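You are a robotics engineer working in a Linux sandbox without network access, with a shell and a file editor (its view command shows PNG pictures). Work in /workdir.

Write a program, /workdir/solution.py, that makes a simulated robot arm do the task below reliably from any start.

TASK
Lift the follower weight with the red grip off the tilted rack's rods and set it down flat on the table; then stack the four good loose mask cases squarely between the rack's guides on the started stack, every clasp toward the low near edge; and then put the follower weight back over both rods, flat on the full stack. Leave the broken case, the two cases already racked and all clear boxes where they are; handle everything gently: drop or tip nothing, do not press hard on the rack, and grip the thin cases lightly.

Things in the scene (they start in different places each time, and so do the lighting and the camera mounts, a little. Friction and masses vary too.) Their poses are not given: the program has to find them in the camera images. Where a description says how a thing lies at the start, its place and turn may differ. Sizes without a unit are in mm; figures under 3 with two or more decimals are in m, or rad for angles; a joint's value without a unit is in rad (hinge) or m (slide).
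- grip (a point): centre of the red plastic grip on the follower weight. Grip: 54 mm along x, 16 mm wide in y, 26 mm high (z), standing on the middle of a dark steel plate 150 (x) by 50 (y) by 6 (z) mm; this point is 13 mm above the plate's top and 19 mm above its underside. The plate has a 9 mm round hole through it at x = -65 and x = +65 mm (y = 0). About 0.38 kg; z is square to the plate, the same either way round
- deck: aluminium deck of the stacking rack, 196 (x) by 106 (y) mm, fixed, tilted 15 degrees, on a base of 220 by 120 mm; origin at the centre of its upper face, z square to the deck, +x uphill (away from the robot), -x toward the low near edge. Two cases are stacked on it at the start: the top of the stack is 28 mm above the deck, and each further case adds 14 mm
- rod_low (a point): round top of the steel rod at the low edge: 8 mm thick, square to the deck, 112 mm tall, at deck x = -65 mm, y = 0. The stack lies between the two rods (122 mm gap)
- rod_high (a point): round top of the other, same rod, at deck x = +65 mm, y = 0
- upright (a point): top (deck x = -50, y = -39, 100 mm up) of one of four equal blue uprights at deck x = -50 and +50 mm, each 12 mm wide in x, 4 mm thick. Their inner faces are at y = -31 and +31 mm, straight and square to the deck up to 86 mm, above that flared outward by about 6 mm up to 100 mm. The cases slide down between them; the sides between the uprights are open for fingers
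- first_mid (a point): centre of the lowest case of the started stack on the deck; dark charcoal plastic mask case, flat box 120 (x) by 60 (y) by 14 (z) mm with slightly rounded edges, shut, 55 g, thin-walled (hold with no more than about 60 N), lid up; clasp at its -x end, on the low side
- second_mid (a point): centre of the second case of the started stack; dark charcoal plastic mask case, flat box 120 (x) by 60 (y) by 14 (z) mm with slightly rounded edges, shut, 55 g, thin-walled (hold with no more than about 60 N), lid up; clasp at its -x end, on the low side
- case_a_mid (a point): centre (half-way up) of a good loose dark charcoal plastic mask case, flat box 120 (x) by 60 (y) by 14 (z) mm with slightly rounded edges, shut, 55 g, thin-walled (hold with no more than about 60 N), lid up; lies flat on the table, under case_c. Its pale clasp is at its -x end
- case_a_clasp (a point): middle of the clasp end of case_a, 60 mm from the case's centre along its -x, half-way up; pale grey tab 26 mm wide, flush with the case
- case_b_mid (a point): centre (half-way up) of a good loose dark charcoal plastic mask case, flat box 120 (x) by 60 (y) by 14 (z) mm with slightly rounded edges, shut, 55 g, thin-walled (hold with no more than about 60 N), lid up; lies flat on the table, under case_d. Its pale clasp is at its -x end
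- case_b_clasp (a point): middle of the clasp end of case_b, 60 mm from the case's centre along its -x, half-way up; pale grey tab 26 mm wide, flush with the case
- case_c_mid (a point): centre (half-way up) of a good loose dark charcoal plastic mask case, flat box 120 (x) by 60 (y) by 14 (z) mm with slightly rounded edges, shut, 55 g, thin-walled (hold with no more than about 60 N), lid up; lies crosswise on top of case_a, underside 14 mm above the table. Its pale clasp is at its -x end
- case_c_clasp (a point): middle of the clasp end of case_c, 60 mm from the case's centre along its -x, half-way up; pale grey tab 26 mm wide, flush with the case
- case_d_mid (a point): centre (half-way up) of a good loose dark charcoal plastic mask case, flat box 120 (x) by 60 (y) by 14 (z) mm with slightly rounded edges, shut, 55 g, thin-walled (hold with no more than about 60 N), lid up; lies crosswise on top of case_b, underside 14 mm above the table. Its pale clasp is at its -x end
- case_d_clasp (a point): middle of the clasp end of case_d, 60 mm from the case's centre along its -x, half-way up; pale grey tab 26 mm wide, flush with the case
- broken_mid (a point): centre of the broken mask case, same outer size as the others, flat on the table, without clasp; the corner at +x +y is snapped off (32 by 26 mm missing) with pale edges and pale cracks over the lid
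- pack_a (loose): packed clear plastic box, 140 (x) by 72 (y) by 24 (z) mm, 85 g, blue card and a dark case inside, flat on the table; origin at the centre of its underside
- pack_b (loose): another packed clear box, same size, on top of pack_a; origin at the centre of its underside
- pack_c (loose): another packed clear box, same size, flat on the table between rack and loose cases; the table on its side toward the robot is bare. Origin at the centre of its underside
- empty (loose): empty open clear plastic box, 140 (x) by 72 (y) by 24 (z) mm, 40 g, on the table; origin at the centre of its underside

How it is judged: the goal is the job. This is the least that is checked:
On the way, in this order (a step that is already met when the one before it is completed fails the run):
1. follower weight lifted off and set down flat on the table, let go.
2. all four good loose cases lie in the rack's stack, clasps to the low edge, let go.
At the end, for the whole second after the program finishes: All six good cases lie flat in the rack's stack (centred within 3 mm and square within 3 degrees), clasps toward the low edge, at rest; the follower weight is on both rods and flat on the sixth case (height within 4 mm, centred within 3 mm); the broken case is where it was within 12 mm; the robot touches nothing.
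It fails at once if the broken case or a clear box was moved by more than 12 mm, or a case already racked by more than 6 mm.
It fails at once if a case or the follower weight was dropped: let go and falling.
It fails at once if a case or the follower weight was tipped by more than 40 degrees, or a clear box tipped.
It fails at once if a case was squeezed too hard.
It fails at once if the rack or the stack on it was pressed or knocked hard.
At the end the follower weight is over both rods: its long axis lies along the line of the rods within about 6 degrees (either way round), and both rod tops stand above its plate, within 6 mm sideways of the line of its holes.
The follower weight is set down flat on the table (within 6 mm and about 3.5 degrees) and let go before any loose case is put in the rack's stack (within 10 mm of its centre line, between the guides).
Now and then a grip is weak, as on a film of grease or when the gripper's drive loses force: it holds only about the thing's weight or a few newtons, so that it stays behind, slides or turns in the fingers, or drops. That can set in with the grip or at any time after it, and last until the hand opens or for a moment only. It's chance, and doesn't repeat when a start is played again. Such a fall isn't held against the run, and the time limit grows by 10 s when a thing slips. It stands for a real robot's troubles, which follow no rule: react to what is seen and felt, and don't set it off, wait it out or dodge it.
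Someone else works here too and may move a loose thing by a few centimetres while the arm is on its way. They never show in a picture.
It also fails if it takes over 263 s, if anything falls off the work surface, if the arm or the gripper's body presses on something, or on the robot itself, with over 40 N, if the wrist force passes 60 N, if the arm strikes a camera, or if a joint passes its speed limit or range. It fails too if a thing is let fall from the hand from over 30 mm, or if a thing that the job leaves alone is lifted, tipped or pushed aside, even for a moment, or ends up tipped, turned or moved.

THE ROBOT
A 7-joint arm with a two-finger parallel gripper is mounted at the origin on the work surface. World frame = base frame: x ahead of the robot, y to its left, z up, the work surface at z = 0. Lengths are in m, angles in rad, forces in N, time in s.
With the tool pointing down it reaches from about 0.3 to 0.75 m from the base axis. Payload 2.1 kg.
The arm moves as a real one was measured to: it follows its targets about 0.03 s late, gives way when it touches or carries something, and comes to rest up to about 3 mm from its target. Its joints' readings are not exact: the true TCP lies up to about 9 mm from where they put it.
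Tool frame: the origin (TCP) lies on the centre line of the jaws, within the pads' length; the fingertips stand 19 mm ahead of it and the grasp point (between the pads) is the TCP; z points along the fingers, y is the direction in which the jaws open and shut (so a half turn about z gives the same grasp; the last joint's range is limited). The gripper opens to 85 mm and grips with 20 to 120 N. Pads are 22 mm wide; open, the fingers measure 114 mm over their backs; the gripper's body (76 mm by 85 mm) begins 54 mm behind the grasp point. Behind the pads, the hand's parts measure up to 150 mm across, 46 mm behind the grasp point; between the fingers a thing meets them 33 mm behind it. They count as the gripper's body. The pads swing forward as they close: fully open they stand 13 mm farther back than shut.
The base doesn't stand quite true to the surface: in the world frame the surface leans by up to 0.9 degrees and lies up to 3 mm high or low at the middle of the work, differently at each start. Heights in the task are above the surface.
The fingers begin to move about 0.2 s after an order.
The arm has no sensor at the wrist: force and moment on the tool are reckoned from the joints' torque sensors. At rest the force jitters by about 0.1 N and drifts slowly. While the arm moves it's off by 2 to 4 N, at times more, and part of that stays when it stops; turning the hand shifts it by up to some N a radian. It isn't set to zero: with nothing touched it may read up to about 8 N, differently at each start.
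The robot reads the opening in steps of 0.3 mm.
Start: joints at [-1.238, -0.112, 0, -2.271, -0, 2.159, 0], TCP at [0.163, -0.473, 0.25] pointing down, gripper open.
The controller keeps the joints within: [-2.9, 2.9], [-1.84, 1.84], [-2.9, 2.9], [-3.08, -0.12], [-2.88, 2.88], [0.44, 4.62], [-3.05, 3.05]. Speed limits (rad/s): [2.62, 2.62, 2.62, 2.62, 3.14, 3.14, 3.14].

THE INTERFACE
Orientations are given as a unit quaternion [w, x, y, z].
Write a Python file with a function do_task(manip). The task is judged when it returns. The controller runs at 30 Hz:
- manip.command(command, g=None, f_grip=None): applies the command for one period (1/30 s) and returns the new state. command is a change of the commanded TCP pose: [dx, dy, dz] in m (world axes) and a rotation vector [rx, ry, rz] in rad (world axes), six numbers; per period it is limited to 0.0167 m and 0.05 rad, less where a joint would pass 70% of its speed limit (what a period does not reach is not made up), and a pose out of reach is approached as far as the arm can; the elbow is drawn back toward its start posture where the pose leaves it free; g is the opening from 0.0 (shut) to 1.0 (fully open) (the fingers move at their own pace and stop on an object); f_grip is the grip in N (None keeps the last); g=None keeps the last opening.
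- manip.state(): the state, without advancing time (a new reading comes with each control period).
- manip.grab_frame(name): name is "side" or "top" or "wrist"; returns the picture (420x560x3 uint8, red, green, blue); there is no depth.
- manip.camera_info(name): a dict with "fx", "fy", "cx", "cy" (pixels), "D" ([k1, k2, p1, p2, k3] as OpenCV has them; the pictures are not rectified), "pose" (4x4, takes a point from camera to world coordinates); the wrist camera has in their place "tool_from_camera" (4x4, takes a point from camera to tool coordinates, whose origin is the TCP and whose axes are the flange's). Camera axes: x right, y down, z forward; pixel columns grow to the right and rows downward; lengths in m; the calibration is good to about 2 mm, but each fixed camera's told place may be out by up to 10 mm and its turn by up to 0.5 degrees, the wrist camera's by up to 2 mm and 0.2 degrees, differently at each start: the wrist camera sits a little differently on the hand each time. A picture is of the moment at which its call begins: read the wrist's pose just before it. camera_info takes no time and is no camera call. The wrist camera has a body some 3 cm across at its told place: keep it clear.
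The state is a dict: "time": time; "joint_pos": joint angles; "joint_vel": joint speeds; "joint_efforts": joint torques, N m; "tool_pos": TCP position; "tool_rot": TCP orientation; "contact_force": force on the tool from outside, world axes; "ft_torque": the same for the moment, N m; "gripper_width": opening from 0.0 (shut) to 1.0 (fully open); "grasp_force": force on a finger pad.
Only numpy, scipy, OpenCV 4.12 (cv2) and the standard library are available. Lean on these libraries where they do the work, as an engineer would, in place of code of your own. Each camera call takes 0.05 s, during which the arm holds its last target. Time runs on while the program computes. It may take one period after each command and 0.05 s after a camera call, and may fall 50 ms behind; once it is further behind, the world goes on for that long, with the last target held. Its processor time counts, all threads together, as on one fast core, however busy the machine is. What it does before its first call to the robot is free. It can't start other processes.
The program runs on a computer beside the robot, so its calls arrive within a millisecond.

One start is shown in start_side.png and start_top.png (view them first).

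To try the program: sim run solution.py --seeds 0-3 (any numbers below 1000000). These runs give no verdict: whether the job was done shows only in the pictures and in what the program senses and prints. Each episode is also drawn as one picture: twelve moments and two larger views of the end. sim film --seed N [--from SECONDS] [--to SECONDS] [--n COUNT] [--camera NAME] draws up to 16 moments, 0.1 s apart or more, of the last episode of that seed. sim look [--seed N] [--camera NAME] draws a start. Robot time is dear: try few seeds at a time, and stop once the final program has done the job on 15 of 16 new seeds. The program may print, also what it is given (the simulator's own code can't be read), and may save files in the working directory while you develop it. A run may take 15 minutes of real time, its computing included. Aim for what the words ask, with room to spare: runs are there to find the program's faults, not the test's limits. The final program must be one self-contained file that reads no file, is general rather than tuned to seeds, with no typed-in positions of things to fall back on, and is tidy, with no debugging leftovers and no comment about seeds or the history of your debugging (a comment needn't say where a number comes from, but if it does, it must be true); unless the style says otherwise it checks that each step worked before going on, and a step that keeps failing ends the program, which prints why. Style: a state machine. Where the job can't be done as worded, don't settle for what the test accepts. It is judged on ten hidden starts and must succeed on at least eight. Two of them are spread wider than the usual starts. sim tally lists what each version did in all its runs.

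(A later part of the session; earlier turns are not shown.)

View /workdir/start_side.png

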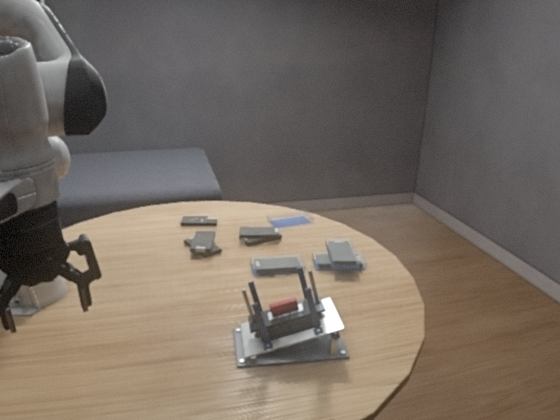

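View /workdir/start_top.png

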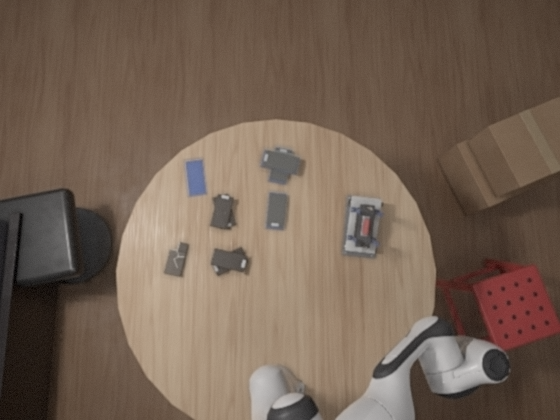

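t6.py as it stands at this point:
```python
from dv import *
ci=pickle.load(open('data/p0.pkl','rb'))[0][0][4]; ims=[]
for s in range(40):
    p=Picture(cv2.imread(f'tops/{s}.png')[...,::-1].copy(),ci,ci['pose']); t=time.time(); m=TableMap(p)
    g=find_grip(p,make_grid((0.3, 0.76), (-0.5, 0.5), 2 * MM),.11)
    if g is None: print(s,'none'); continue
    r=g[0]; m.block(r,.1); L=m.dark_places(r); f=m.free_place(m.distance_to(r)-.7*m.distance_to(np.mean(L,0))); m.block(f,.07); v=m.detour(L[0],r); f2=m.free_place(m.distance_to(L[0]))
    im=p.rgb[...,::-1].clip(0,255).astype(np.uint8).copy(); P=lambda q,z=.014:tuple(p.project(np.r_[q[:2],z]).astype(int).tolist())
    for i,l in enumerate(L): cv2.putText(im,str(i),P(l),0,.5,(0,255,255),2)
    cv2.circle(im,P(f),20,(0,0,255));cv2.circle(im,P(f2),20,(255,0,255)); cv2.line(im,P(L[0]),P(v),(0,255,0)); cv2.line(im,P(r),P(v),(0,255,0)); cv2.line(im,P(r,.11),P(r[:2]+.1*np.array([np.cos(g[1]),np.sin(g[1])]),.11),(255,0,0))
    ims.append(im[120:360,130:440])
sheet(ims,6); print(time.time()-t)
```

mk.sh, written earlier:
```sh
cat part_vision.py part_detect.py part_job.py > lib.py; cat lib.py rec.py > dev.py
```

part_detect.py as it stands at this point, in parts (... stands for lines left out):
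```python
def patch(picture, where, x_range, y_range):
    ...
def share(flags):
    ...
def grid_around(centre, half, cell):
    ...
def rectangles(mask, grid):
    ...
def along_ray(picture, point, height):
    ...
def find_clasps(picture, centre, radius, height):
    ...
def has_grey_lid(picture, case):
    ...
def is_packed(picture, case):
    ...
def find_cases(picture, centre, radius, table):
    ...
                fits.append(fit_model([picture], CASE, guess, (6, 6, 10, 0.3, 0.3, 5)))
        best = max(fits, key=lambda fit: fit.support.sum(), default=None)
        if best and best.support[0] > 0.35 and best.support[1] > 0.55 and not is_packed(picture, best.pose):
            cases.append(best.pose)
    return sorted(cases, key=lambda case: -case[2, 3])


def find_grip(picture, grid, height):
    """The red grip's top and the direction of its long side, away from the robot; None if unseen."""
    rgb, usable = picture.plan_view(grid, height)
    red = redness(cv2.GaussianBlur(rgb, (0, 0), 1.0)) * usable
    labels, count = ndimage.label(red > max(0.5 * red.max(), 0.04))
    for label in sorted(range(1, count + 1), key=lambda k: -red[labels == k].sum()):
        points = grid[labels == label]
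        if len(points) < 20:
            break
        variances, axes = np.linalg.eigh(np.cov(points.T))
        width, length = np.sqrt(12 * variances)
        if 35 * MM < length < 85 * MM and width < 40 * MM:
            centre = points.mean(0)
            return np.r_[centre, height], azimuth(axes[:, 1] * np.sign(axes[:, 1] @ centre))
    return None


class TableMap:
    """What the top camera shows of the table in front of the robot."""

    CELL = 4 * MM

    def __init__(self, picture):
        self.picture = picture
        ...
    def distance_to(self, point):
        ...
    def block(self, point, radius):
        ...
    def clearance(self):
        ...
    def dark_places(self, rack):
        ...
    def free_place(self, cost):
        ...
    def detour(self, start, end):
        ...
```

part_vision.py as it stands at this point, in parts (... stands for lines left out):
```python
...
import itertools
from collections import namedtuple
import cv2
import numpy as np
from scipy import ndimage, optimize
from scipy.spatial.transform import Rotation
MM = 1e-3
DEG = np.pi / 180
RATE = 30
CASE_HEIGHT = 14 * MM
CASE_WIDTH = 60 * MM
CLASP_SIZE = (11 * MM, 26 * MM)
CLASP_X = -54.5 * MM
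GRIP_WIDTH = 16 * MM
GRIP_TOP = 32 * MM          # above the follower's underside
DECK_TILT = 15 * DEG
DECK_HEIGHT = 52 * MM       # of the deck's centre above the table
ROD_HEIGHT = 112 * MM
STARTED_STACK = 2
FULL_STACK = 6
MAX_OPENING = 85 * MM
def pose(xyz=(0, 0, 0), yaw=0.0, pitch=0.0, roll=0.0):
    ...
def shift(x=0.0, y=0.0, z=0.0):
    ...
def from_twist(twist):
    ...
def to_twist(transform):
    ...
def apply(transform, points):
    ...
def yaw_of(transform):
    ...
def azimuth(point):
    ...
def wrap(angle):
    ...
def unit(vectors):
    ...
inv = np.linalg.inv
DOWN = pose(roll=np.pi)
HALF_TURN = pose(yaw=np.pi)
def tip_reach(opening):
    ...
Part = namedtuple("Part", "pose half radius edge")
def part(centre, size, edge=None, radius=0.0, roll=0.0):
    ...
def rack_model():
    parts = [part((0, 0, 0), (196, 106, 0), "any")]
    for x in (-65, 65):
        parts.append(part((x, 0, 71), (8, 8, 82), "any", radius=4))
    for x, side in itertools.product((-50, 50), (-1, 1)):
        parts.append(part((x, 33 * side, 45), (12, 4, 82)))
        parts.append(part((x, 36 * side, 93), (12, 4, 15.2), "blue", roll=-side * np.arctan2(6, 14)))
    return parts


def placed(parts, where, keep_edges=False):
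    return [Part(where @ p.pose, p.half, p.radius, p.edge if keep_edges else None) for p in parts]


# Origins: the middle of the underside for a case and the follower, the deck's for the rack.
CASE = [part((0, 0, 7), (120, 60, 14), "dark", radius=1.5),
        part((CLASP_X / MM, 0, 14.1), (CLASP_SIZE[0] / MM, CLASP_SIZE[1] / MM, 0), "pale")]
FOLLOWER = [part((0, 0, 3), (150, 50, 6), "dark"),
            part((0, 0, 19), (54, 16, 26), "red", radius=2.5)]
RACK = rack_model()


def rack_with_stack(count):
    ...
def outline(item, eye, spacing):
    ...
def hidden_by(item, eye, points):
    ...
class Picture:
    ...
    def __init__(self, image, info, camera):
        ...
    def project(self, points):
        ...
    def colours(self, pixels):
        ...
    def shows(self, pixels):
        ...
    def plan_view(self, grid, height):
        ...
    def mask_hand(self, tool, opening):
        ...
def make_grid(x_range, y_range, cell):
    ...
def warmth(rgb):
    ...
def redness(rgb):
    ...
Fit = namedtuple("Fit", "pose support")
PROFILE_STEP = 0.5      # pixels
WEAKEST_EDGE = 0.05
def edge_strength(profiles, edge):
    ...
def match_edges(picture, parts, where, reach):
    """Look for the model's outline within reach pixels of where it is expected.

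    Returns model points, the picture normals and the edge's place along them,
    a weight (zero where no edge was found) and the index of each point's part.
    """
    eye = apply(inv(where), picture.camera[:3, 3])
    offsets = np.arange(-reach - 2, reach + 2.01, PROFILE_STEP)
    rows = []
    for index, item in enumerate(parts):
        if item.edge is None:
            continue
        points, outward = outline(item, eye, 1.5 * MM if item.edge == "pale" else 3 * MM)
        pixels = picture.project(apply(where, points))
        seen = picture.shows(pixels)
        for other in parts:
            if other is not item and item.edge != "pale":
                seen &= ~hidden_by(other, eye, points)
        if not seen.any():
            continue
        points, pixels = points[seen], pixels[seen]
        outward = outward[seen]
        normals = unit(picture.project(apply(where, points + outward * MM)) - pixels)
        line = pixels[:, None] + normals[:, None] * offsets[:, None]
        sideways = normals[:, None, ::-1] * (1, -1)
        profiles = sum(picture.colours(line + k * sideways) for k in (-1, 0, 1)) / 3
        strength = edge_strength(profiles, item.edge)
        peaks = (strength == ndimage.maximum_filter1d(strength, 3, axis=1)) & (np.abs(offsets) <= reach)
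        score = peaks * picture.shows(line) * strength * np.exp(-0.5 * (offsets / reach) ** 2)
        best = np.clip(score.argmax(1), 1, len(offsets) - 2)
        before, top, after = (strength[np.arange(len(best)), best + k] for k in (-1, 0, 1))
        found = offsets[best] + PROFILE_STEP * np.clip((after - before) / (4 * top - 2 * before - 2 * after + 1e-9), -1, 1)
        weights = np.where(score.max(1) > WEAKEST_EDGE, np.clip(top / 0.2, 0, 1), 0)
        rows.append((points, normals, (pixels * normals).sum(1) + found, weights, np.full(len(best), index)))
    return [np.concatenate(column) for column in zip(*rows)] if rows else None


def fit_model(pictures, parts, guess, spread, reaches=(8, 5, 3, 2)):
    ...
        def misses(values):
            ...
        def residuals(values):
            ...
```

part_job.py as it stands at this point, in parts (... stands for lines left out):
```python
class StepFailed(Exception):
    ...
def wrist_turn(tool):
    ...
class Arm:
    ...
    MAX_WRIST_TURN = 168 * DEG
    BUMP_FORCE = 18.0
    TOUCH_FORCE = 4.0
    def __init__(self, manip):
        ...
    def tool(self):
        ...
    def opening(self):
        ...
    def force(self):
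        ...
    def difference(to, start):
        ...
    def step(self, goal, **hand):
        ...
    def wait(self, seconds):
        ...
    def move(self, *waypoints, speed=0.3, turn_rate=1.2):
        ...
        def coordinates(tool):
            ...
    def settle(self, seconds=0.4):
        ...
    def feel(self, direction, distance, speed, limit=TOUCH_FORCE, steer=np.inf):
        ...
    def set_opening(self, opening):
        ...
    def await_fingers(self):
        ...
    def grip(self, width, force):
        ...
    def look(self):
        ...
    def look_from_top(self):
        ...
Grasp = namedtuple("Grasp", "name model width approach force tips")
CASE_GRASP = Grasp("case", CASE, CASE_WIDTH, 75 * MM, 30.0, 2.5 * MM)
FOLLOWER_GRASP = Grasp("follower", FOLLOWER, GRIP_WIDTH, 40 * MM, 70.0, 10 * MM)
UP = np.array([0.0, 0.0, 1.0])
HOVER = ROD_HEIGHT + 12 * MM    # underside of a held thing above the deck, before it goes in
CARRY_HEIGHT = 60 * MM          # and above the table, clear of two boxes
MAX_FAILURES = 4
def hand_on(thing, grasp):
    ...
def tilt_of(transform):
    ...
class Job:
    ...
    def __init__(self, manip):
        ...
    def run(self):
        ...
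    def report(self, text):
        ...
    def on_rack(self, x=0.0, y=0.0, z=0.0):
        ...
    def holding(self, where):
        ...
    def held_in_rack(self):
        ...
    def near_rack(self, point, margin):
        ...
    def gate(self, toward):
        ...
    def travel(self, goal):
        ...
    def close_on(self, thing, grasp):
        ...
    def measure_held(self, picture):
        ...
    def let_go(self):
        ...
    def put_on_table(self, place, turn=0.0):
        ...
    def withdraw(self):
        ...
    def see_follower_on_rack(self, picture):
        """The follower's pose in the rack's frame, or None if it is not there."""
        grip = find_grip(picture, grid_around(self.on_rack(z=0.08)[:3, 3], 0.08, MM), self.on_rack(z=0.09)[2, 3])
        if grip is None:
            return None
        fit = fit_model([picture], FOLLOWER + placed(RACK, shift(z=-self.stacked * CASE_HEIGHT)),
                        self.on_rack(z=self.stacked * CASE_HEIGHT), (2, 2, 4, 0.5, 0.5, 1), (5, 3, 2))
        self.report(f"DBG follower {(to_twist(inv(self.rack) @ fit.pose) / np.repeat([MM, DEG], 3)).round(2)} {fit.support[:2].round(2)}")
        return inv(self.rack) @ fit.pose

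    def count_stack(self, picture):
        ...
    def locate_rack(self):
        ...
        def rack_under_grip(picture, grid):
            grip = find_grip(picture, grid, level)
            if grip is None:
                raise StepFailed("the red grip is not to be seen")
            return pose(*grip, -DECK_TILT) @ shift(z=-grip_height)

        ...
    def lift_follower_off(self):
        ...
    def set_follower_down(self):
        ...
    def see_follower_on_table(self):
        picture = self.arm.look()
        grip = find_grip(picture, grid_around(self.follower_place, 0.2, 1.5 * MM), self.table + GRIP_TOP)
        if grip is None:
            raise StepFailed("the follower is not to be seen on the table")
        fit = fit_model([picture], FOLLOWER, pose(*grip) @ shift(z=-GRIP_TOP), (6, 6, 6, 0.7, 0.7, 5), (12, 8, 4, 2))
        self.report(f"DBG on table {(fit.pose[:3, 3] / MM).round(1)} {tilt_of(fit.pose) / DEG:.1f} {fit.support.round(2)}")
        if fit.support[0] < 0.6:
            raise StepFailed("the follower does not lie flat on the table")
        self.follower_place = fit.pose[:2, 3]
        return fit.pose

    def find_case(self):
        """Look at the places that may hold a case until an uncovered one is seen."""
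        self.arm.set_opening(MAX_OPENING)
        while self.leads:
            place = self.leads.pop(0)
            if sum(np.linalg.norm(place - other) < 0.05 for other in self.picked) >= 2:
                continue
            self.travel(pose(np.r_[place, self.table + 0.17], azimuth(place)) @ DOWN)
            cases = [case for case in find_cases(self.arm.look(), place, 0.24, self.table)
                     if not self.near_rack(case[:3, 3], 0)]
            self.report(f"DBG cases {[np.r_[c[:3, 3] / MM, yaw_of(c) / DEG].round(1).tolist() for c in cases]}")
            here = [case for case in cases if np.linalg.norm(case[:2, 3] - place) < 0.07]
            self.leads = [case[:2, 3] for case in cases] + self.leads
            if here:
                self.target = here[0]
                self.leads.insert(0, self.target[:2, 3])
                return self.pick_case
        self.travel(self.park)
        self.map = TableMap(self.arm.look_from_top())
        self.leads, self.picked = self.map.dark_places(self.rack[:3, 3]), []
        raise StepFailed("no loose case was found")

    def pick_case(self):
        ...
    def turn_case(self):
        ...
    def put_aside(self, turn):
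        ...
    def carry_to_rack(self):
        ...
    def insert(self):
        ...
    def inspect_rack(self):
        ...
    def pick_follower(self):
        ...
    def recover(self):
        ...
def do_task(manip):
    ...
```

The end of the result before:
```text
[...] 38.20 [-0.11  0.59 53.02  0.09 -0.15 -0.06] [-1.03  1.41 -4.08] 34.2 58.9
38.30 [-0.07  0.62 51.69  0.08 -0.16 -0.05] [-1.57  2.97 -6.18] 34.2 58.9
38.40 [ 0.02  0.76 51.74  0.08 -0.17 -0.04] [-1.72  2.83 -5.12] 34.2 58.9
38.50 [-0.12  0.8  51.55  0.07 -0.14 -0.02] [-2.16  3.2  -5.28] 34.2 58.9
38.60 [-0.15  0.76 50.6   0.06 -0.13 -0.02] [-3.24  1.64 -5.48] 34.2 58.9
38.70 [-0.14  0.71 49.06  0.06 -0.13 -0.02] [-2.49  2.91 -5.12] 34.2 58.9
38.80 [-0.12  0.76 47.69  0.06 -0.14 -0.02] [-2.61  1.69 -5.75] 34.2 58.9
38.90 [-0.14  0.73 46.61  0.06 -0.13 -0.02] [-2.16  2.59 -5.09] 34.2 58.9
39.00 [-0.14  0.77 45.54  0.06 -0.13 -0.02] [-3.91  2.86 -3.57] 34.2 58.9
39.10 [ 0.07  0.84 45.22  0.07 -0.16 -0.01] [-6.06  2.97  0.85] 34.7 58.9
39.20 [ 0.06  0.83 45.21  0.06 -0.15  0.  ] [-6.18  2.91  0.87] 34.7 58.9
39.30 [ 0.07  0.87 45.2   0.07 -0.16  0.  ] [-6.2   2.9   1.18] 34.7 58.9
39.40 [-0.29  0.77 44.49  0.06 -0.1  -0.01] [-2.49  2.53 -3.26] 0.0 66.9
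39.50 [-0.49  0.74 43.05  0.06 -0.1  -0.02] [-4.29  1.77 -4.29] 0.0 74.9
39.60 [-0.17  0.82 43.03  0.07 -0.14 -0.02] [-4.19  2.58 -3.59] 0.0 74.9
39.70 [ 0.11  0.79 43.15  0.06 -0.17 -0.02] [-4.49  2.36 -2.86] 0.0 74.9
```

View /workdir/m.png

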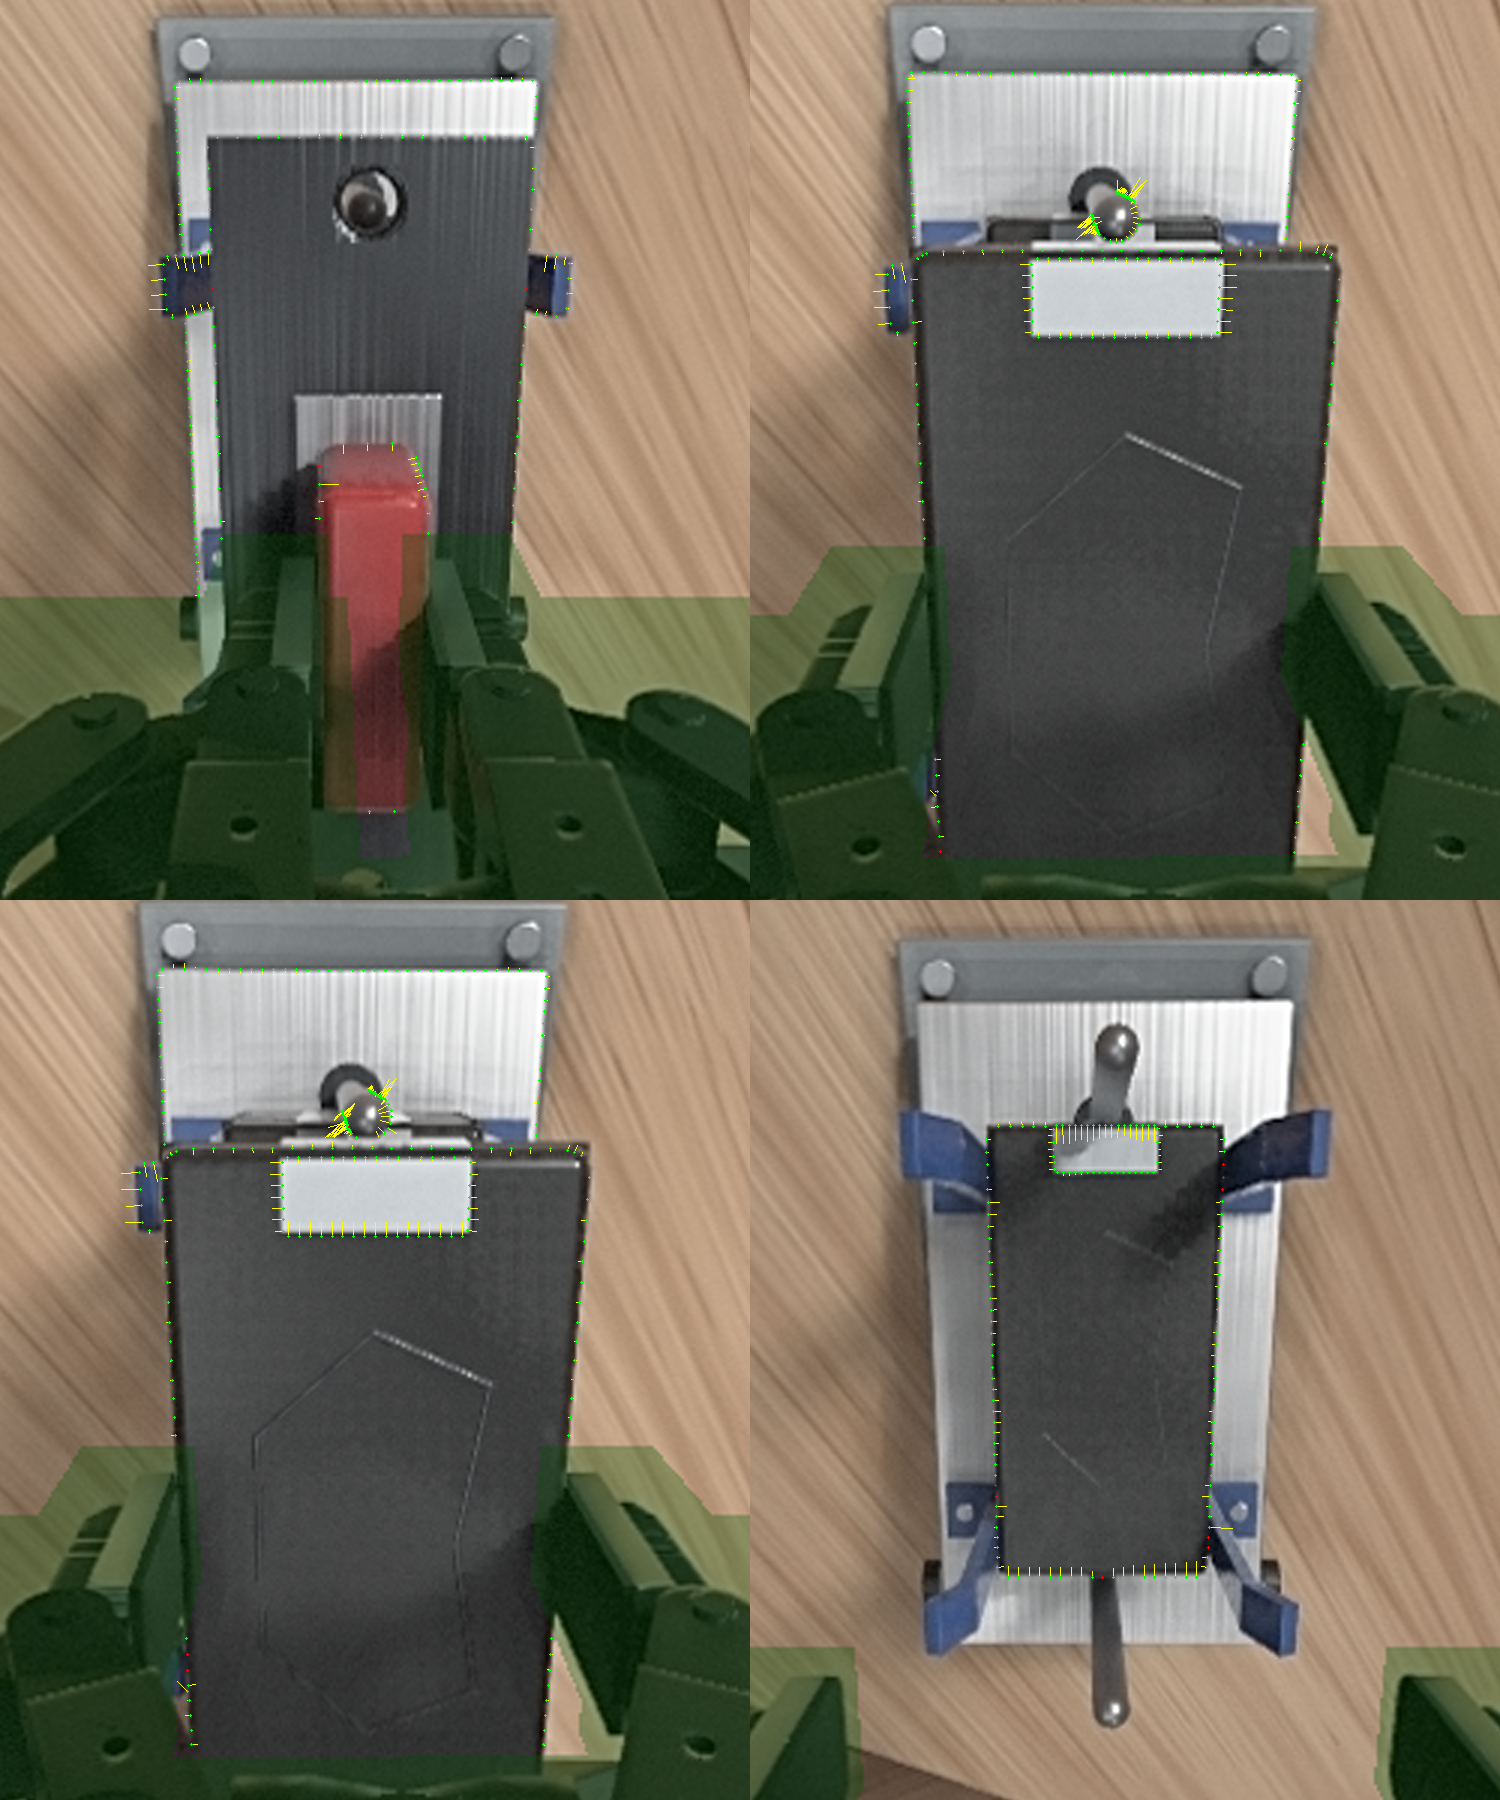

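```bash
cd /workdir; python3 - <<'E'
s=open('part_detect.py').read()
a=s.index('def find_grip'); b=s.index('class TableMap')
s=s[:a]+'''def find_grips(picture, grid, height):
    """Red blobs of the grip's size, as (top, direction of the long side away from the robot)."""
    rgb, usable = picture.plan_view(grid, height)
    red = redness(cv2.GaussianBlur(rgb, (0, 0), 1.0)) * usable
    for _ in range(6):
        peak = np.unravel_index(red.argmax(), red.shape)
        if red[peak] < 0.06:
            return
        labels = ndimage.label(red > 0.5 * red[peak])[0]
        blob = labels == labels[peak]
        red[ndimage.binary_dilation(blob, iterations=5)] = 0
        points = grid[blob]
        if len(points) < 20:
            continue
        variances, axes = np.linalg.eigh(np.cov(points.T))
        width, length = np.sqrt(12 * np.abs(variances))
        if 35 * MM < length < 85 * MM and 10 * MM < width < 40 * MM:
            centre = points.mean(0)
            yield np.r_[centre, height], azimuth(axes[:, 1] * np.sign(axes[:, 1] @ centre))


'''+s[b:]
open('part_detect.py','w').write(s)
s=open('part_vision.py').read()
s=s.replace('"dark", radius=1.5','"dark", radius=2.5').replace("(x, 36 * side, 93)","(x, 36.3 * side, 93.5)")
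s=s.replace('''        seen = picture.shows(pixels)
''','''        seen = np.zeros(len(points), bool)
        seen[np.unique((pixels / 2).round(), axis=0, return_index=True)[1]] = True
        seen &= picture.shows(pixels)
''')
open('part_vision.py','w').write(s)
s=open('part_job.py').read()
s=s.replace("grip = find_grip(picture, grid_around(self.on_rack(z=0.08)[:3, 3], 0.08, MM), self.on_rack(z=0.09)[2, 3])","grip = next(find_grips(picture, grid_around(self.on_rack(z=0.08)[:3, 3], 0.08, MM), self.on_rack(z=0.09)[2, 3]), None)")
s=s.replace("grip = find_grip(picture, grid, level)","grip = next(find_grips(picture, grid, level), None)")
a=s.index("        grip = find_grip(picture, grid_around(self.follower_place"); b=s.index("    def find_case(self)")
s=s[:a]+'''        for grip in find_grips(picture, grid_around(self.follower_place, 0.2, 1.5 * MM), self.table + GRIP_TOP):
            fit = fit_model([picture], FOLLOWER, pose(*grip) @ shift(z=-GRIP_TOP), (6, 6, 6, 0.7, 0.7, 5), (12, 8, 4, 2))
            self.report(f"DBG on table {(fit.pose[:3, 3] / MM).round(1)} {tilt_of(fit.pose) / DEG:.1f} {fit.support.round(2)}")
            if fit.support[0] > 0.6:
                self.follower_place = fit.pose[:2, 3]
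                return fit.pose
        raise StepFailed("the follower is not seen flat on the table")

'''+s[b:]
open('part_job.py','w').write(s)
E
sed -i 's/g=find_grip(\(.*\))$/g=next(find_grips(\1),None)/' t6.py; sh mk.sh; python3 t6.py; sim run dev.py --seeds 1-4 > o.txt; cat o.txt
```

```text
0.38817405700683594
seed 1: ran (113.96 s, 1.34 s of it while the program computed)
  peaks (forces smoothed over 0.04 s; joint_speed as a share of its limit): {'wrist_N': 8.12, 'joint_speed': 0.48}
  printed:
       0.0 s  locate_rack
       4.0 s  DBG rack [ 0.5871 -0.2309  0.0496] [0.98 0.76 0.89 0.   0.77 0.   0.68 0.   0.84 0.   0.89 0.   0.33 0.65] leads [[0.51, 0.36], [0.47, 0.19], [0.58, 0.26], [0.65, -0.02], [0.75, 0.07], [0.56, 0.0]]
       4.0 s  DBG follower [-0.41  0.09 29.28 -0.11 -0.06  0.02] [0.37 0.67]
       4.0 s  lift_follower_off
      10.4 s  DBG held [-0.62 -1.85 -0.41  0.02 -0.11  0.07] [0.88 0.65] w 14.4
      10.4 s  set_follower_down
      13.4 s  DBG table 7.5 exp -2.4
      15.4 s  DBG on table [ 294.  -565.6    0.8] 0.0 [0.03 0.06]
      15.4 s  DBG on table [ 398.2 -392.7    6.8] 0.4 [1. 1.]
      15.4 s  find_case
      19.0 s  DBG cases [[517.4, 358.5, 16.1, 11.1], [513.7, 361.6, 2.5, -63.9]]
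      19.0 s  pick_case
      22.4 s  DBG lid 33.2 seen 31.0
      23.0 s  DBG last [ 0.37  0.78 -0.47  0.03  0.28 -0.11] [0.72 0.64]
      25.8 s  DBG held [-0.92 -1.81 -2.42  0.01  0.58 -0.08] [0.95 0.62] w 58.9
      25.8 s  carry_to_rack
      29.7 s  insert
      30.1 s  DBG held [-0.92 -1.83 -1.57 -0.02  0.52 -0.31] [0.94 0.65] w 58.9
      30.1 s  DBG rack at hover [ 0.48  0.93 -0.14  0.06 -0.06 -0.02] [1.   0.72 0.   0.   1.   0.   0.   0.   0.   0.   0.  ]
      35.3 s  DBG short -0.5
      37.0 s  inspect_rack
      37.7 s  DBG count 2 [-1.23 -1.11  0.11 -0.   -0.01 -0.53] [0.36 0.84]
      37.7 s  DBG count 3 [-0.42 -0.08 -0.69 -0.01  0.03 -0.26] [0.84 0.64]
      37.7 s  find_case
      40.4 s  DBG cases [[513.8, 362.1, 1.4, -64.0]]
      40.4 s  pick_case
      44.7 s  DBG lid 19.4 seen 17.3
      45.4 s  DBG last [-0.21  0.33 -0.57 -0.04  0.07 -0.07] [0.98 0.67]
      48.2 s  DBG held [ 0.28 -1.98 -1.81  0.03  0.38 -0.02] [0.88 1.  ] w 58.9
      48.2 s  carry_to_rack
      52.1 s  insert
      52.5 s  DBG held [ 0.07 -1.87 -1.35  0.01  0.31 -0.03] [0.92 1.  ] w 58.9
      52.5 s  DBG rack at hover [ 0.4   0.98 -0.16  0.07 -0.06 -0.03] [1.   0.65 0.   0.   1.   0.   0.   0.   0.   0.   0.  ]
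      57.3 s  DBG short -0.1
      58.9 s  inspect_rack
      59.6 s  DBG count 3 [-1.3  -1.03  0.1  -0.   -0.01 -0.35] [0.3  0.84]
      59.6 s  DBG count 4 [-0.36  0.09 -0.56 -0.01  0.02  0.  ] [0.83 0.63]
      59.6 s  find_case
      61.8 s  DBG cases [[480.0, 180.7, 14.9, 98.7]]
      61.8 s  pick_case
      65.7 s  DBG lid 32.9 seen 30.8
      66.4 s  DBG last [ 0.55 -0.17 -0.35 -0.04 -0.02  0.13] [0.91 1.  ]
      69.2 s  DBG held [ 0.04 -1.75 -1.14  0.02  0.27  0.03] [0.95 1.  ] w 58.9
      69.2 s  carry_to_rack
      71.8 s  insert
      72.2 s  DBG held [-0.13 -1.86 -1.13  0.03  0.58  0.08] [0.95 1.  ] w 58.9
      72.2 s  DBG rack at hover [ 0.43  0.68 -0.16  0.06 -0.07 -0.02] [1.   0.72 0.   0.   1.   0.   0.   0.   0.   0.   0.  ]
      76.6 s  DBG short 0.1
      78.1 s  inspect_rack
      78.8 s  DBG count 4 [-1.32  1.49  0.2   0.   -0.01  0.08] [0.31 0.85]
      78.8 s  DBG count 5 [-0.28 -0.6  -0.36 -0.    0.03 -0.27] [0.92 0.65]
      78.8 s  find_case
      81.0 s  DBG cases [[476.7, 187.4, 1.4, -72.1]]
      81.0 s  pick_case
      85.1 s  DBG lid 18.9 seen 16.6
      85.8 s  DBG last [-0.41  0.41 -0.55 -0.02  0.13  0.07] [0.9  0.65]
      88.6 s  DBG held [ 0.5  -1.98 -2.22  0.06  0.72 -0.06] [1.   0.65] w 58.9
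      88.6 s  carry_to_rack
      91.9 s  insert
      92.3 s  DBG held [ 0.43 -1.87 -2.    0.02  0.77 -0.06] [0.97 0.65] w 58.9
      92.3 s  DBG rack at hover [ 0.43  0.76 -0.15  0.06 -0.06  0.  ] [1.   0.76 0.   0.   1.   0.   0.   0.   0.   0.   0.  ]
      96.2 s  DBG short -0.6
      97.7 s  inspect_rack
      98.4 s  DBG count 5 [-1.51 -0.85  0.12 -0.   -0.01 -0.43] [0.28 0.85]
      98.4 s  DBG count 6 [-0.45  0.4  -0.63 -0.02  0.01  0.02] [0.83 0.66]
      98.4 s  pick_follower
     100.2 s  DBG on table [ 287.  -576.    -1.7] 0.0 [0.05 0.02]
     100.2 s  DBG on table [ 398.3 -392.7    6.2] 0.2 [1.   0.98]
     101.0 s  DBG on table [ 398.3 -392.6    6.8] 0.2 [1. 1.]
     104.8 s  DBG held [-0.88 -2.1  -0.22 -0.04  0.33 -0.  ] [0.98 1.  ] w 14.4
     104.8 s  carry_to_rack
     106.8 s  insert
     107.2 s  DBG held [-1.08 -2.05 -0.26 -0.1   0.34 -0.03] [0.85 0.71] w 14.4
     107.2 s  DBG rack at hover [ 0.44  0.15 -0.34  0.01  0.    0.07] [0.97 0.   0.   0.   0.87 0.   1.   0.   0.   0.   0.  ]
     110.5 s  DBG short 1.6
     111.8 s  inspect_rack
     112.5 s  DBG follower [-0.29  0.16 85.18  0.1  -0.03 -0.03] [0.38 1.  ]
     112.5 s  done
    saved runs/78873.pkl
seed 2: ran (122.87 s, 1.32 s of it while the program computed)
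  peaks (forces smoothed over 0.04 s; joint_speed as a share of its limit): {'wrist_N': 10.71, 'joint_speed': 0.42}
  printed:
       0.0 s  locate_rack
       3.7 s  DBG rack [ 0.5353 -0.3123  0.0456] [0.96 0.84 0.92 0.   0.78 0.   0.68 0.   0.98 0.   0.88 0.   0.39 0.84] leads [[0.47, 0.13], [0.51, 0.35], [0.62, 0.23], [0.61, -0.04], [0.55, 0.15], [0.54, 0.02]]
       3.7 s  DBG follower [-0.65 -0.11 27.98 -0.11  0.02 -0.01] [0.37 0.98]
       3.7 s  lift_follower_off
      10.3 s  DBG held [-0.92 -0.25  0.53  0.04  0.36 -0.1 ] [0.88 0.71] w 14.4
      10.3 s  set_follower_down
      13.5 s  DBG table -2.0 exp -6.4
      15.5 s  DBG on table [ 298.3 -392.2   -2.5] 0.2 [0.99 0.94]
      15.5 s  find_case
      18.4 s  DBG cases [[480.2, 139.1, 14.4, -9.5], [482.8, 139.8, 0.3, -137.3]]
      18.4 s  pick_case
      21.6 s  DBG lid 32.1 seen 29.3
      22.2 s  DBG last [ 0.86  1.55 -0.4  -0.05  0.1  -0.14] [0.42 0.72]
      25.1 s  DBG held [-0.96 -0.15 -2.88 -0.03 -0.59 -0.38] [0.95 0.73] w 58.9
      25.1 s  carry_to_rack
      27.6 s  insert
      28.0 s  DBG held [-1.05 -0.16 -2.6   0.02 -0.42 -0.31] [0.96 0.67] w 58.9
      28.0 s  DBG rack at hover [ 0.29  0.78 -0.04  0.05 -0.02 -0.03] [1.   0.67 0.   0.   1.   0.   0.   0.   1.   0.   0.  ]
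      33.2 s  DBG short -0.8
      34.8 s  inspect_rack
      35.6 s  DBG count 2 [-1.2  -0.73  0.44  0.   -0.01 -0.1 ] [0.69 0.84]
      35.6 s  DBG count 3 [-0.49  0.18 -1.06 -0.    0.06 -0.02] [0.89 0.65]
      35.6 s  find_case
      37.9 s  DBG cases [[482.4, 139.6, 1.3, -137.3]]
      37.9 s  pick_case
      42.8 s  DBG lid 18.0 seen 14.8
      43.4 s  DBG last [-0.46 -0.2  -0.42 -0.02 -0.04  0.11] [0.56 1.  ]
      46.3 s  DBG held [ 0.96 -0.28 -2.7  -0.    0.92 -0.16] [0.98 1.  ] w 58.9
      46.3 s  carry_to_rack
      50.1 s  insert
      50.5 s  DBG held [ 0.91 -0.21 -2.4   0.04  1.1  -0.19] [0.92 0.65] w 58.9
      50.5 s  DBG rack at hover [ 0.09  0.9  -0.06  0.06 -0.03  0.08] [1.  0.9 0.  0.  1.  0.  0.  0.  1.  0.  0. ]
      55.2 s  DBG short -0.9
      56.8 s  inspect_rack
      57.5 s  DBG count 3 [-1.29  0.21  0.73  0.   -0.01 -0.21] [0.66 0.84]
      57.5 s  DBG count 4 [-0.46  1.03 -1.   -0.01  0.06 -0.04] [0.85 0.63]
      57.5 s  find_case
      60.5 s  DBG cases [[509.2, 357.6, 17.7, 97.2]]
      60.5 s  pick_case
      64.2 s  DBG lid 35.5 seen 33.0
      64.8 s  DBG last [ 1.05 -0.98 -0.46  0.   -0.   -0.1 ] [0.75 1.  ]
      67.7 s  DBG held [-0.08 -0.24 -1.97  0.05 -0.31 -0.05] [0.96 0.85] w 58.9
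      67.7 s  carry_to_rack
      71.4 s  insert
      71.8 s  DBG held [-0.34 -0.24 -1.8   0.07 -0.07 -0.18] [0.95 1.  ] w 58.9
      71.8 s  DBG rack at hover [ 0.31  0.84 -0.08  0.04 -0.05 -0.02] [1.   0.61 0.   0.   1.   0.   0.   0.   1.   0.   0.  ]
      75.4 s  DBG short 13.5
      75.4 s  insert failed: the case stopped 14 mm above the stack
      75.4 s  recover
      75.5 s  recover failed: the case caught in the rack
      75.5 s  recover
      81.1 s  DBG table -1.0 exp -6.4
      82.3 s  inspect_rack
      84.2 s  DBG count 3 [-1.27  0.28  0.73  0.   -0.01 -0.26] [0.65 0.85]
      84.2 s  DBG count 4 [-0.47  1.16 -0.95 -0.01  0.06 -0.12] [0.8  0.65]
      84.2 s  find_case
      86.0 s  DBG cases [[370.2, -96.2, -2.3, -14.9]]
      86.0 s  pick_case
      88.9 s  DBG lid 14.5 seen 12.1
      89.5 s  DBG last [ 0.69  0.07 -0.84 -0.01  0.33 -0.24] [0.93 1.  ]
      92.4 s  DBG held [-0.65 -0.21 -1.81 -0.02 -0.11 -0.06] [0.98 1.  ] w 58.9
      92.4 s  carry_to_rack
      94.2 s  insert
      94.7 s  DBG held [-0.69 -0.2  -1.7  -0.   -0.24 -0.05] [0.95 1.  ] w 58.9
      94.7 s  DBG rack at hover [ 0.15  0.62  0.2   0.04 -0.01 -0.01] [1.  0.8 0.  0.  1.  0.  0.  0.  0.  0.  0. ]
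      98.3 s  DBG short 13.2
      98.3 s  insert failed: the case stopped 13 mm above the stack
      98.3 s  recover
      98.6 s  recover failed: the case caught in the rack
      98.6 s  recover
     104.3 s  DBG table -1.4 exp -6.4
     105.5 s  inspect_rack
     107.4 s  DBG count 3 [-1.33  0.29  0.72 -0.   -0.01 -0.26] [0.7  0.85]
     107.4 s  DBG count 4 [-0.53  1.18 -0.96 -0.01  0.07 -0.11] [0.88 0.65]
     107.4 s  find_case
     109.2 s  DBG cases [[370.6, -96.5, -2.7, -14.6]]
     109.2 s  pick_case
     112.1 s  DBG lid 14.4 seen 12.3
     112.7 s  DBG last [ 0.76  0.03 -0.82 -0.01  0.3  -0.16] [0.92 1.  ]
     115.6 s  DBG held [-0.6  -0.2  -1.75 -0.03 -0.07 -0.12] [0.96 1.  ] w 58.9
     115.6 s  carry_to_rack
     117.4 s  insert
     117.8 s  DBG held [-0.65 -0.19 -1.68 -0.01  0.03 -0.08] [0.95 1.  ] w 58.9
     117.8 s  DBG rack at hover [ 0.16  0.6   0.21  0.05 -0.01  0.04] [1.   0.74 0.   0.   1.   0.   0.   0.   0.   0.   0.  ]
     121.5 s  DBG short 13.4
     121.5 s  insert failed: the case stopped 13 mm above the stack
     121.5 s  giving up after 5 failures without progress
    saved runs/85447.pkl
seed 3: ran (115.56 s, 1.57 s of it while the program computed)
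  peaks (forces smoothed over 0.04 s; joint_speed as a share of its limit): {'wrist_N': 7.77, 'joint_speed': 0.49}
  printed:
       0.0 s  locate_rack
       3.5 s  DBG rack [ 0.5249 -0.319   0.0454] [0.93 0.89 0.93 0.   0.72 0.   0.9  0.   0.9  0.   0.79 0.   0.38 0.82] leads [[0.5, 0.33], [0.46, 0.12], [0.66, 0.21], [0.65, 0.02], [0.41, -0.34], [0.59, 0.35]]
       3.5 s  DBG follower [-0.19  0.03 28.4  -0.09 -0.04  0.01] [0.37 0.91]
       3.5 s  lift_follower_off
      10.0 s  DBG held [-0.95 -0.44  0.23  0.   -0.2  -0.06] [0.9 0.5] w 14.4
      10.0 s  set_follower_down
      13.5 s  DBG table -3.6 exp -6.6
      15.5 s  DBG on table [ 286.4 -409.1   -3.9] 0.6 [0.9  0.94]
      15.5 s  find_case
      19.1 s  DBG cases [[529.5, 342.0, 15.7, 156.1], [669.6, 214.3, 3.9, 123.0], [522.4, 339.6, 1.0, 55.7]]
      19.1 s  pick_case
      23.8 s  DBG lid 31.2 seen 27.1
      24.4 s  DBG last [ 0.02 -1.43 -0.23 -0.01 -0.07  0.32] [0.61 0.94]
      27.2 s  DBG held [ 0.92 -0.41 -2.2  -0.01  1.1  -0.11] [0.89 1.  ] w 58.9
      27.2 s  carry_to_rack
      31.1 s  insert
      31.5 s  DBG held [ 0.59 -0.46 -1.59  0.03  1.07 -0.1 ] [0.97 1.  ] w 58.9
      31.5 s  DBG rack at hover [ 0.38  1.14 -0.39  0.04 -0.06 -0.12] [0.99 0.91 0.   0.   0.89 0.   0.   0.   1.   0.   0.  ]
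      36.7 s  DBG short -0.4
      38.4 s  inspect_rack
      39.1 s  DBG count 2 [-1.03 -0.45  0.17 -0.   -0.01 -0.25] [0.44 0.85]
      39.1 s  DBG count 3 [-0.29  0.41 -1.18 -0.01  0.04 -0.09] [0.89 0.65]
      39.1 s  find_case
      42.1 s  DBG cases [[674.8, 215.8, 2.9, 118.8], [522.1, 339.5, 1.1, 55.7]]
      42.1 s  pick_case
      45.3 s  DBG lid 17.1 seen 15.1
      46.0 s  DBG last [ 0.62 -0.08 -0.49 -0.08 -0.06  0.35] [0.92 1.  ]
      48.8 s  DBG held [-0.78 -0.52 -1.43  0.01 -0.6  -0.06] [0.98 0.79] w 58.9
      48.8 s  carry_to_rack
      52.0 s  insert
      52.4 s  DBG held [-0.75 -0.44 -1.28  0.   -0.69 -0.06] [0.93 0.81] w 58.9
      52.4 s  DBG rack at hover [ 0.35  0.87 -0.32  0.03 -0.07 -0.06] [0.98 0.64 0.   0.   0.89 0.   0.   0.   1.   0.   0.  ]
      57.1 s  DBG short -0.1
      58.7 s  inspect_rack
      59.4 s  DBG count 3 [-1.03 -0.55  0.3  -0.   -0.02 -0.1 ] [0.49 0.85]
      59.4 s  DBG count 4 [-0.2   0.42 -1.11 -0.01  0.05 -0.16] [0.85 0.73]
      59.4 s  find_case
      62.1 s  DBG cases [[660.4, 224.4, 16.0, 118.3]]
      62.1 s  pick_case
      66.3 s  DBG lid 33.5 seen 30.8
      67.0 s  DBG last [ 0.69 -1.08 -0.43 -0.03  0.12  0.35] [0.94 1.  ]
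      69.8 s  DBG held [ 0.36 -0.46 -1.22  0.04  0.42 -0.02] [0.95 0.98] w 58.9
      69.8 s  carry_to_rack
      73.0 s  insert
      73.4 s  DBG held [ 0.18 -0.46 -1.01  0.09  0.4  -0.04] [0.95 0.94] w 58.9
      73.4 s  DBG rack at hover [ 0.21  0.98 -0.33  0.01 -0.07 -0.15] [1.   0.73 0.   0.   0.78 0.   0.   0.   0.   0.   0.  ]
      77.7 s  DBG short 0.3
      79.2 s  inspect_rack
      79.9 s  DBG count 4 [-1.24 -0.59  0.28 -0.   -0.01 -0.24] [0.36 0.85]
      79.9 s  DBG count 5 [-0.28  0.56 -0.94 -0.    0.05 -0.12] [0.86 0.68]
      79.9 s  find_case
      82.6 s  DBG cases [[660.4, 227.5, 2.8, -55.8]]
      82.6 s  pick_case
      86.5 s  DBG lid 19.8 seen 16.8
      87.1 s  DBG last [-0.97  0.87 -0.52  0.03  0.1   0.2 ] [0.79 0.65]
      89.9 s  DBG held [ 0.12 -0.38 -2.36  0.05 -0.51 -0.08] [0.96 0.65] w 58.9
      89.9 s  carry_to_rack
      93.3 s  insert
      93.7 s  DBG held [ 0.24 -0.31 -1.74  0.08 -0.98 -0.11] [0.98 0.65] w 58.9
      93.7 s  DBG rack at hover [ 0.45  0.83 -0.28  0.01 -0.05 -0.15] [1.   0.69 0.   0.   0.89 0.   0.   0.   1.   0.   0.  ]
      97.6 s  DBG short -0.3
      99.0 s  inspect_rack
      99.8 s  DBG count 5 [-1.33 -0.83  0.29 -0.   -0.02 -0.21] [0.35 0.85]
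      99.8 s  DBG count 6 [-0.32  0.31 -1.16 -0.01  0.03 -0.17] [0.84 0.65]
      99.8 s  pick_follower
     101.6 s  DBG on table [ 188.  -538.8   -6.5] 0.0 [0.02 0.35]
     101.6 s  DBG on table [ 286.3 -409.    -4.2] 0.5 [0.94 0.94]
     102.5 s  DBG on table [ 286.5 -408.9   -3.9] 0.7 [0.91 0.94]
     106.3 s  DBG held [-0.87 -0.47 -0.65  0.08  0.14 -0.03] [1.   0.89] w 14.4
     106.3 s  carry_to_rack
     108.3 s  insert
     108.7 s  DBG held [-0.98 -0.47 -0.56  0.06 -0.23 -0.08] [0.86 0.5 ] w 14.4
     108.7 s  DBG rack at hover [ 0.48  0.15 -0.23  0.01  0.    0.02] [0.99 0.   0.   0.   0.94 0.   1.   0.   0.   0.   0.  ]
     112.1 s  DBG short 1.2
     113.3 s  inspect_rack
     114.1 s  DBG follower [-0.25  0.17 84.77  0.06 -0.11  0.03] [0.39 0.91]
     114.1 s  done
    saved runs/72433.pkl
seed 4: ran (120.57 s, 1.57 s of it while the program computed)
  peaks (forces smoothed over 0.04 s; joint_speed as a share of its limit): {'wrist_N': 7.97, 'joint_speed': 0.45}
  printed:
       0.0 s  locate_rack
       4.0 s  DBG rack [ 0.6068 -0.2507  0.0511] [1.   0.69 0.84 0.   0.78 0.   0.77 0.   0.91 0.   0.79 0.   0.35 0.69] leads [[0.66, 0.15], [0.44, 0.19], [0.51, 0.3], [0.66, 0.03], [0.57, 0.05], [0.37, 0.13]]
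       4.0 s  DBG follower [-0.33  0.21 29.24  0.17 -0.12 -0.03] [0.37 0.6 ]
       4.0 s  lift_follower_off
      10.4 s  DBG held [-1.18 -0.53 -0.16  0.13  0.68 -0.02] [0.86 0.71] w 14.7
      10.4 s  set_follower_down
      13.3 s  DBG table 8.6 exp -0.9
      15.3 s  DBG on table [ 293.4 -565.2    2. ] 0.0 [0.   0.05]
      15.3 s  DBG on table [ 398.  -392.2    8.6] 0.2 [0.85 0.94]
      15.3 s  find_case
      18.3 s  DBG cases [[658.3, 160.9, 15.8, 93.2], [658.7, 164.7, 2.1, -25.3]]
      18.3 s  pick_case
      22.2 s  DBG lid 35.1 seen 30.0
      22.9 s  DBG last [ 0.67 -0.01 -0.19  0.01 -0.11  0.67] [0.39 0.69]
      25.7 s  DBG held [ 0.34 -0.3  -4.24 -0.04  0.4  -0.34] [0.93 0.9 ] w 58.9
      25.7 s  carry_to_rack
      28.7 s  insert
      29.1 s  DBG held [-0.07 -0.45 -3.8   0.03  1.07 -0.21] [0.94 0.65] w 58.9
      29.1 s  DBG rack at hover [-0.04  0.89 -0.07  0.06 -0.03 -0.07] [1.   0.95 0.   0.   0.89 0.   0.   0.   1.   0.   0.  ]
      34.3 s  DBG short -0.4
      36.0 s  inspect_rack
      36.7 s  DBG count 2 [-1.39 -1.13  0.13  0.   -0.01 -0.44] [0.32 0.84]
      36.7 s  DBG count 3 [-0.48 -0.04 -0.43  0.    0.01 -0.12] [0.8  0.71]
      36.7 s  find_case
      38.9 s  DBG cases [[659.0, 164.8, 1.7, -25.1]]
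      38.9 s  pick_case
      42.1 s  DBG lid 21.4 seen 16.9
      42.8 s  DBG last [ 0.01 -0.49 -0.23 -0.06 -0.15 -0.29] [0.3  0.83]
      42.8 s  pick_case failed: the case is no longer where it was seen
      42.8 s  recover
      43.9 s  inspect_rack
      46.1 s  DBG count 3 [-0.65  0.13 -0.35  0.    0.   -0.11] [0.83 0.65]
      46.1 s  DBG count 4 [ 0.5   1.5  -0.32 -0.   -0.02  0.12] [0.4  0.37]
      46.1 s  find_case
      48.2 s  DBG cases [[659.4, 164.7, 1.6, -25.0]]
      48.2 s  pick_case
      51.4 s  DBG lid 21.5 seen 16.8
      52.1 s  DBG last [-0.19  0.94 -0.19  0.04 -0.21  0.73] [0.47 0.65]
      54.9 s  DBG held [-0.4  -0.61 -4.5   0.01  0.32 -0.4 ] [0.95 1.  ] w 58.9
      54.9 s  carry_to_rack
      57.2 s  insert
      57.6 s  DBG held [-0.43 -0.51 -4.15  0.04  0.39 -0.37] [0.93 1.  ] w 58.9
      57.6 s  DBG rack at hover [ 0.08  0.72 -0.01  0.06 -0.01 -0.07] [1.   0.83 0.   0.   0.89 0.   0.   0.   1.   0.   0.  ]
      62.3 s  DBG short 0.0
      63.9 s  inspect_rack
      64.6 s  DBG count 3 [-1.38 -0.99  0.1  -0.   -0.01 -0.5 ] [0.32 0.85]
      64.6 s  DBG count 4 [-0.43  0.19 -0.36  0.    0.01 -0.21] [0.85 0.65]
      64.6 s  find_case
      67.0 s  DBG cases []
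      68.0 s  DBG cases [[523.6, 313.9, 15.4, -111.6]]
      68.0 s  pick_case
      72.8 s  DBG lid 35.5 seen 31.5
      73.4 s  DBG last [-0.46 -0.19 -0.29 -0.02 -0.04 -0.31] [0.43 1.  ]
      76.2 s  DBG held [ 1.1  -0.62 -3.55  0.02 -0.2   0.25] [0.93 1.  ] w 58.9
      76.2 s  carry_to_rack
      79.8 s  insert
      80.2 s  DBG held [ 0.75 -0.49 -3.23  0.03  0.04  0.2 ] [0.88 1.  ] w 58.9
      80.2 s  DBG rack at hover [ 0.09  0.74 -0.02  0.04 -0.02 -0.07] [1.   0.74 0.   0.   1.   0.   0.   0.   1.   0.   0.  ]
      84.4 s  DBG short 0.5
      85.9 s  inspect_rack
      86.6 s  DBG count 4 [-1.57 -1.09  0.2  -0.   -0.01 -0.26] [0.31 0.85]
      86.6 s  DBG count 5 [-0.38  0.27 -0.19  0.    0.01  0.07] [0.85 0.93]
      86.6 s  find_case
      89.3 s  DBG cases [[526.2, 316.9, 2.4, 47.9]]
      89.3 s  pick_case
      92.2 s  DBG lid 21.3 seen 16.6
      92.8 s  DBG last [ 0.78  0.5  -0.23  0.01 -0.23  0.82] [0.51 0.65]
      95.7 s  DBG held [-0.72 -0.4  -4.24  0.01  0.79 -0.44] [0.93 0.65] w 58.9
      95.7 s  carry_to_rack
      98.7 s  insert
      99.1 s  DBG held [-0.35 -0.43 -3.98  0.09  1.36 -0.37] [0.93 0.65] w 58.9
      99.1 s  DBG rack at hover [ 0.19  0.85 -0.04  0.06 -0.   -0.06] [1.   0.73 0.   0.   1.   0.   0.   0.   1.   0.   0.  ]
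     103.2 s  DBG short -0.6
     104.5 s  inspect_rack
     105.3 s  DBG count 5 [-1.76 -1.14  0.12 -0.   -0.02 -0.37] [0.31 0.85]
     105.3 s  DBG count 6 [-0.6   0.22 -0.36  0.   -0.02 -0.16] [0.83 0.64]
     105.3 s  pick_follower
     107.0 s  DBG on table [ 397.9 -392.1    8.9] 0.2 [0.94 0.87]
     107.8 s  DBG on table [ 398.  -391.9    8.7] 0.1 [0.89 0.94]
     111.6 s  DBG held [-0.68 -0.74 -0.78  0.08  0.06  0.03] [0.83 0.78] w 14.4
     111.6 s  carry_to_rack
     113.4 s  insert
     113.8 s  DBG held [-1.53 -0.57 -1.72  0.23  0.47  0.04] [0.87 0.68] w 14.7
     113.8 s  DBG rack at hover [ 0.4   0.5  -0.32  0.01  0.01  0.12] [0.99 0.   0.   0.   1.   0.   1.   0.   0.   0.   0.  ]
     117.1 s  DBG short 3.2
     118.3 s  inspect_rack
     119.1 s  DBG follower [-0.23  0.34 85.1   0.26 -0.17 -0.05] [0.39 1.  ]
     119.1 s  done
    saved runs/93253.pkl
seed 1 drawn, picture: /workdir/pics/film_13_1.png
seed 2 drawn, picture: /workdir/pics/film_13_2.png
seed 3 drawn, picture: /workdir/pics/film_13_3.png
seed 4 drawn, picture: /workdir/pics/film_13_4.png
4 run
```

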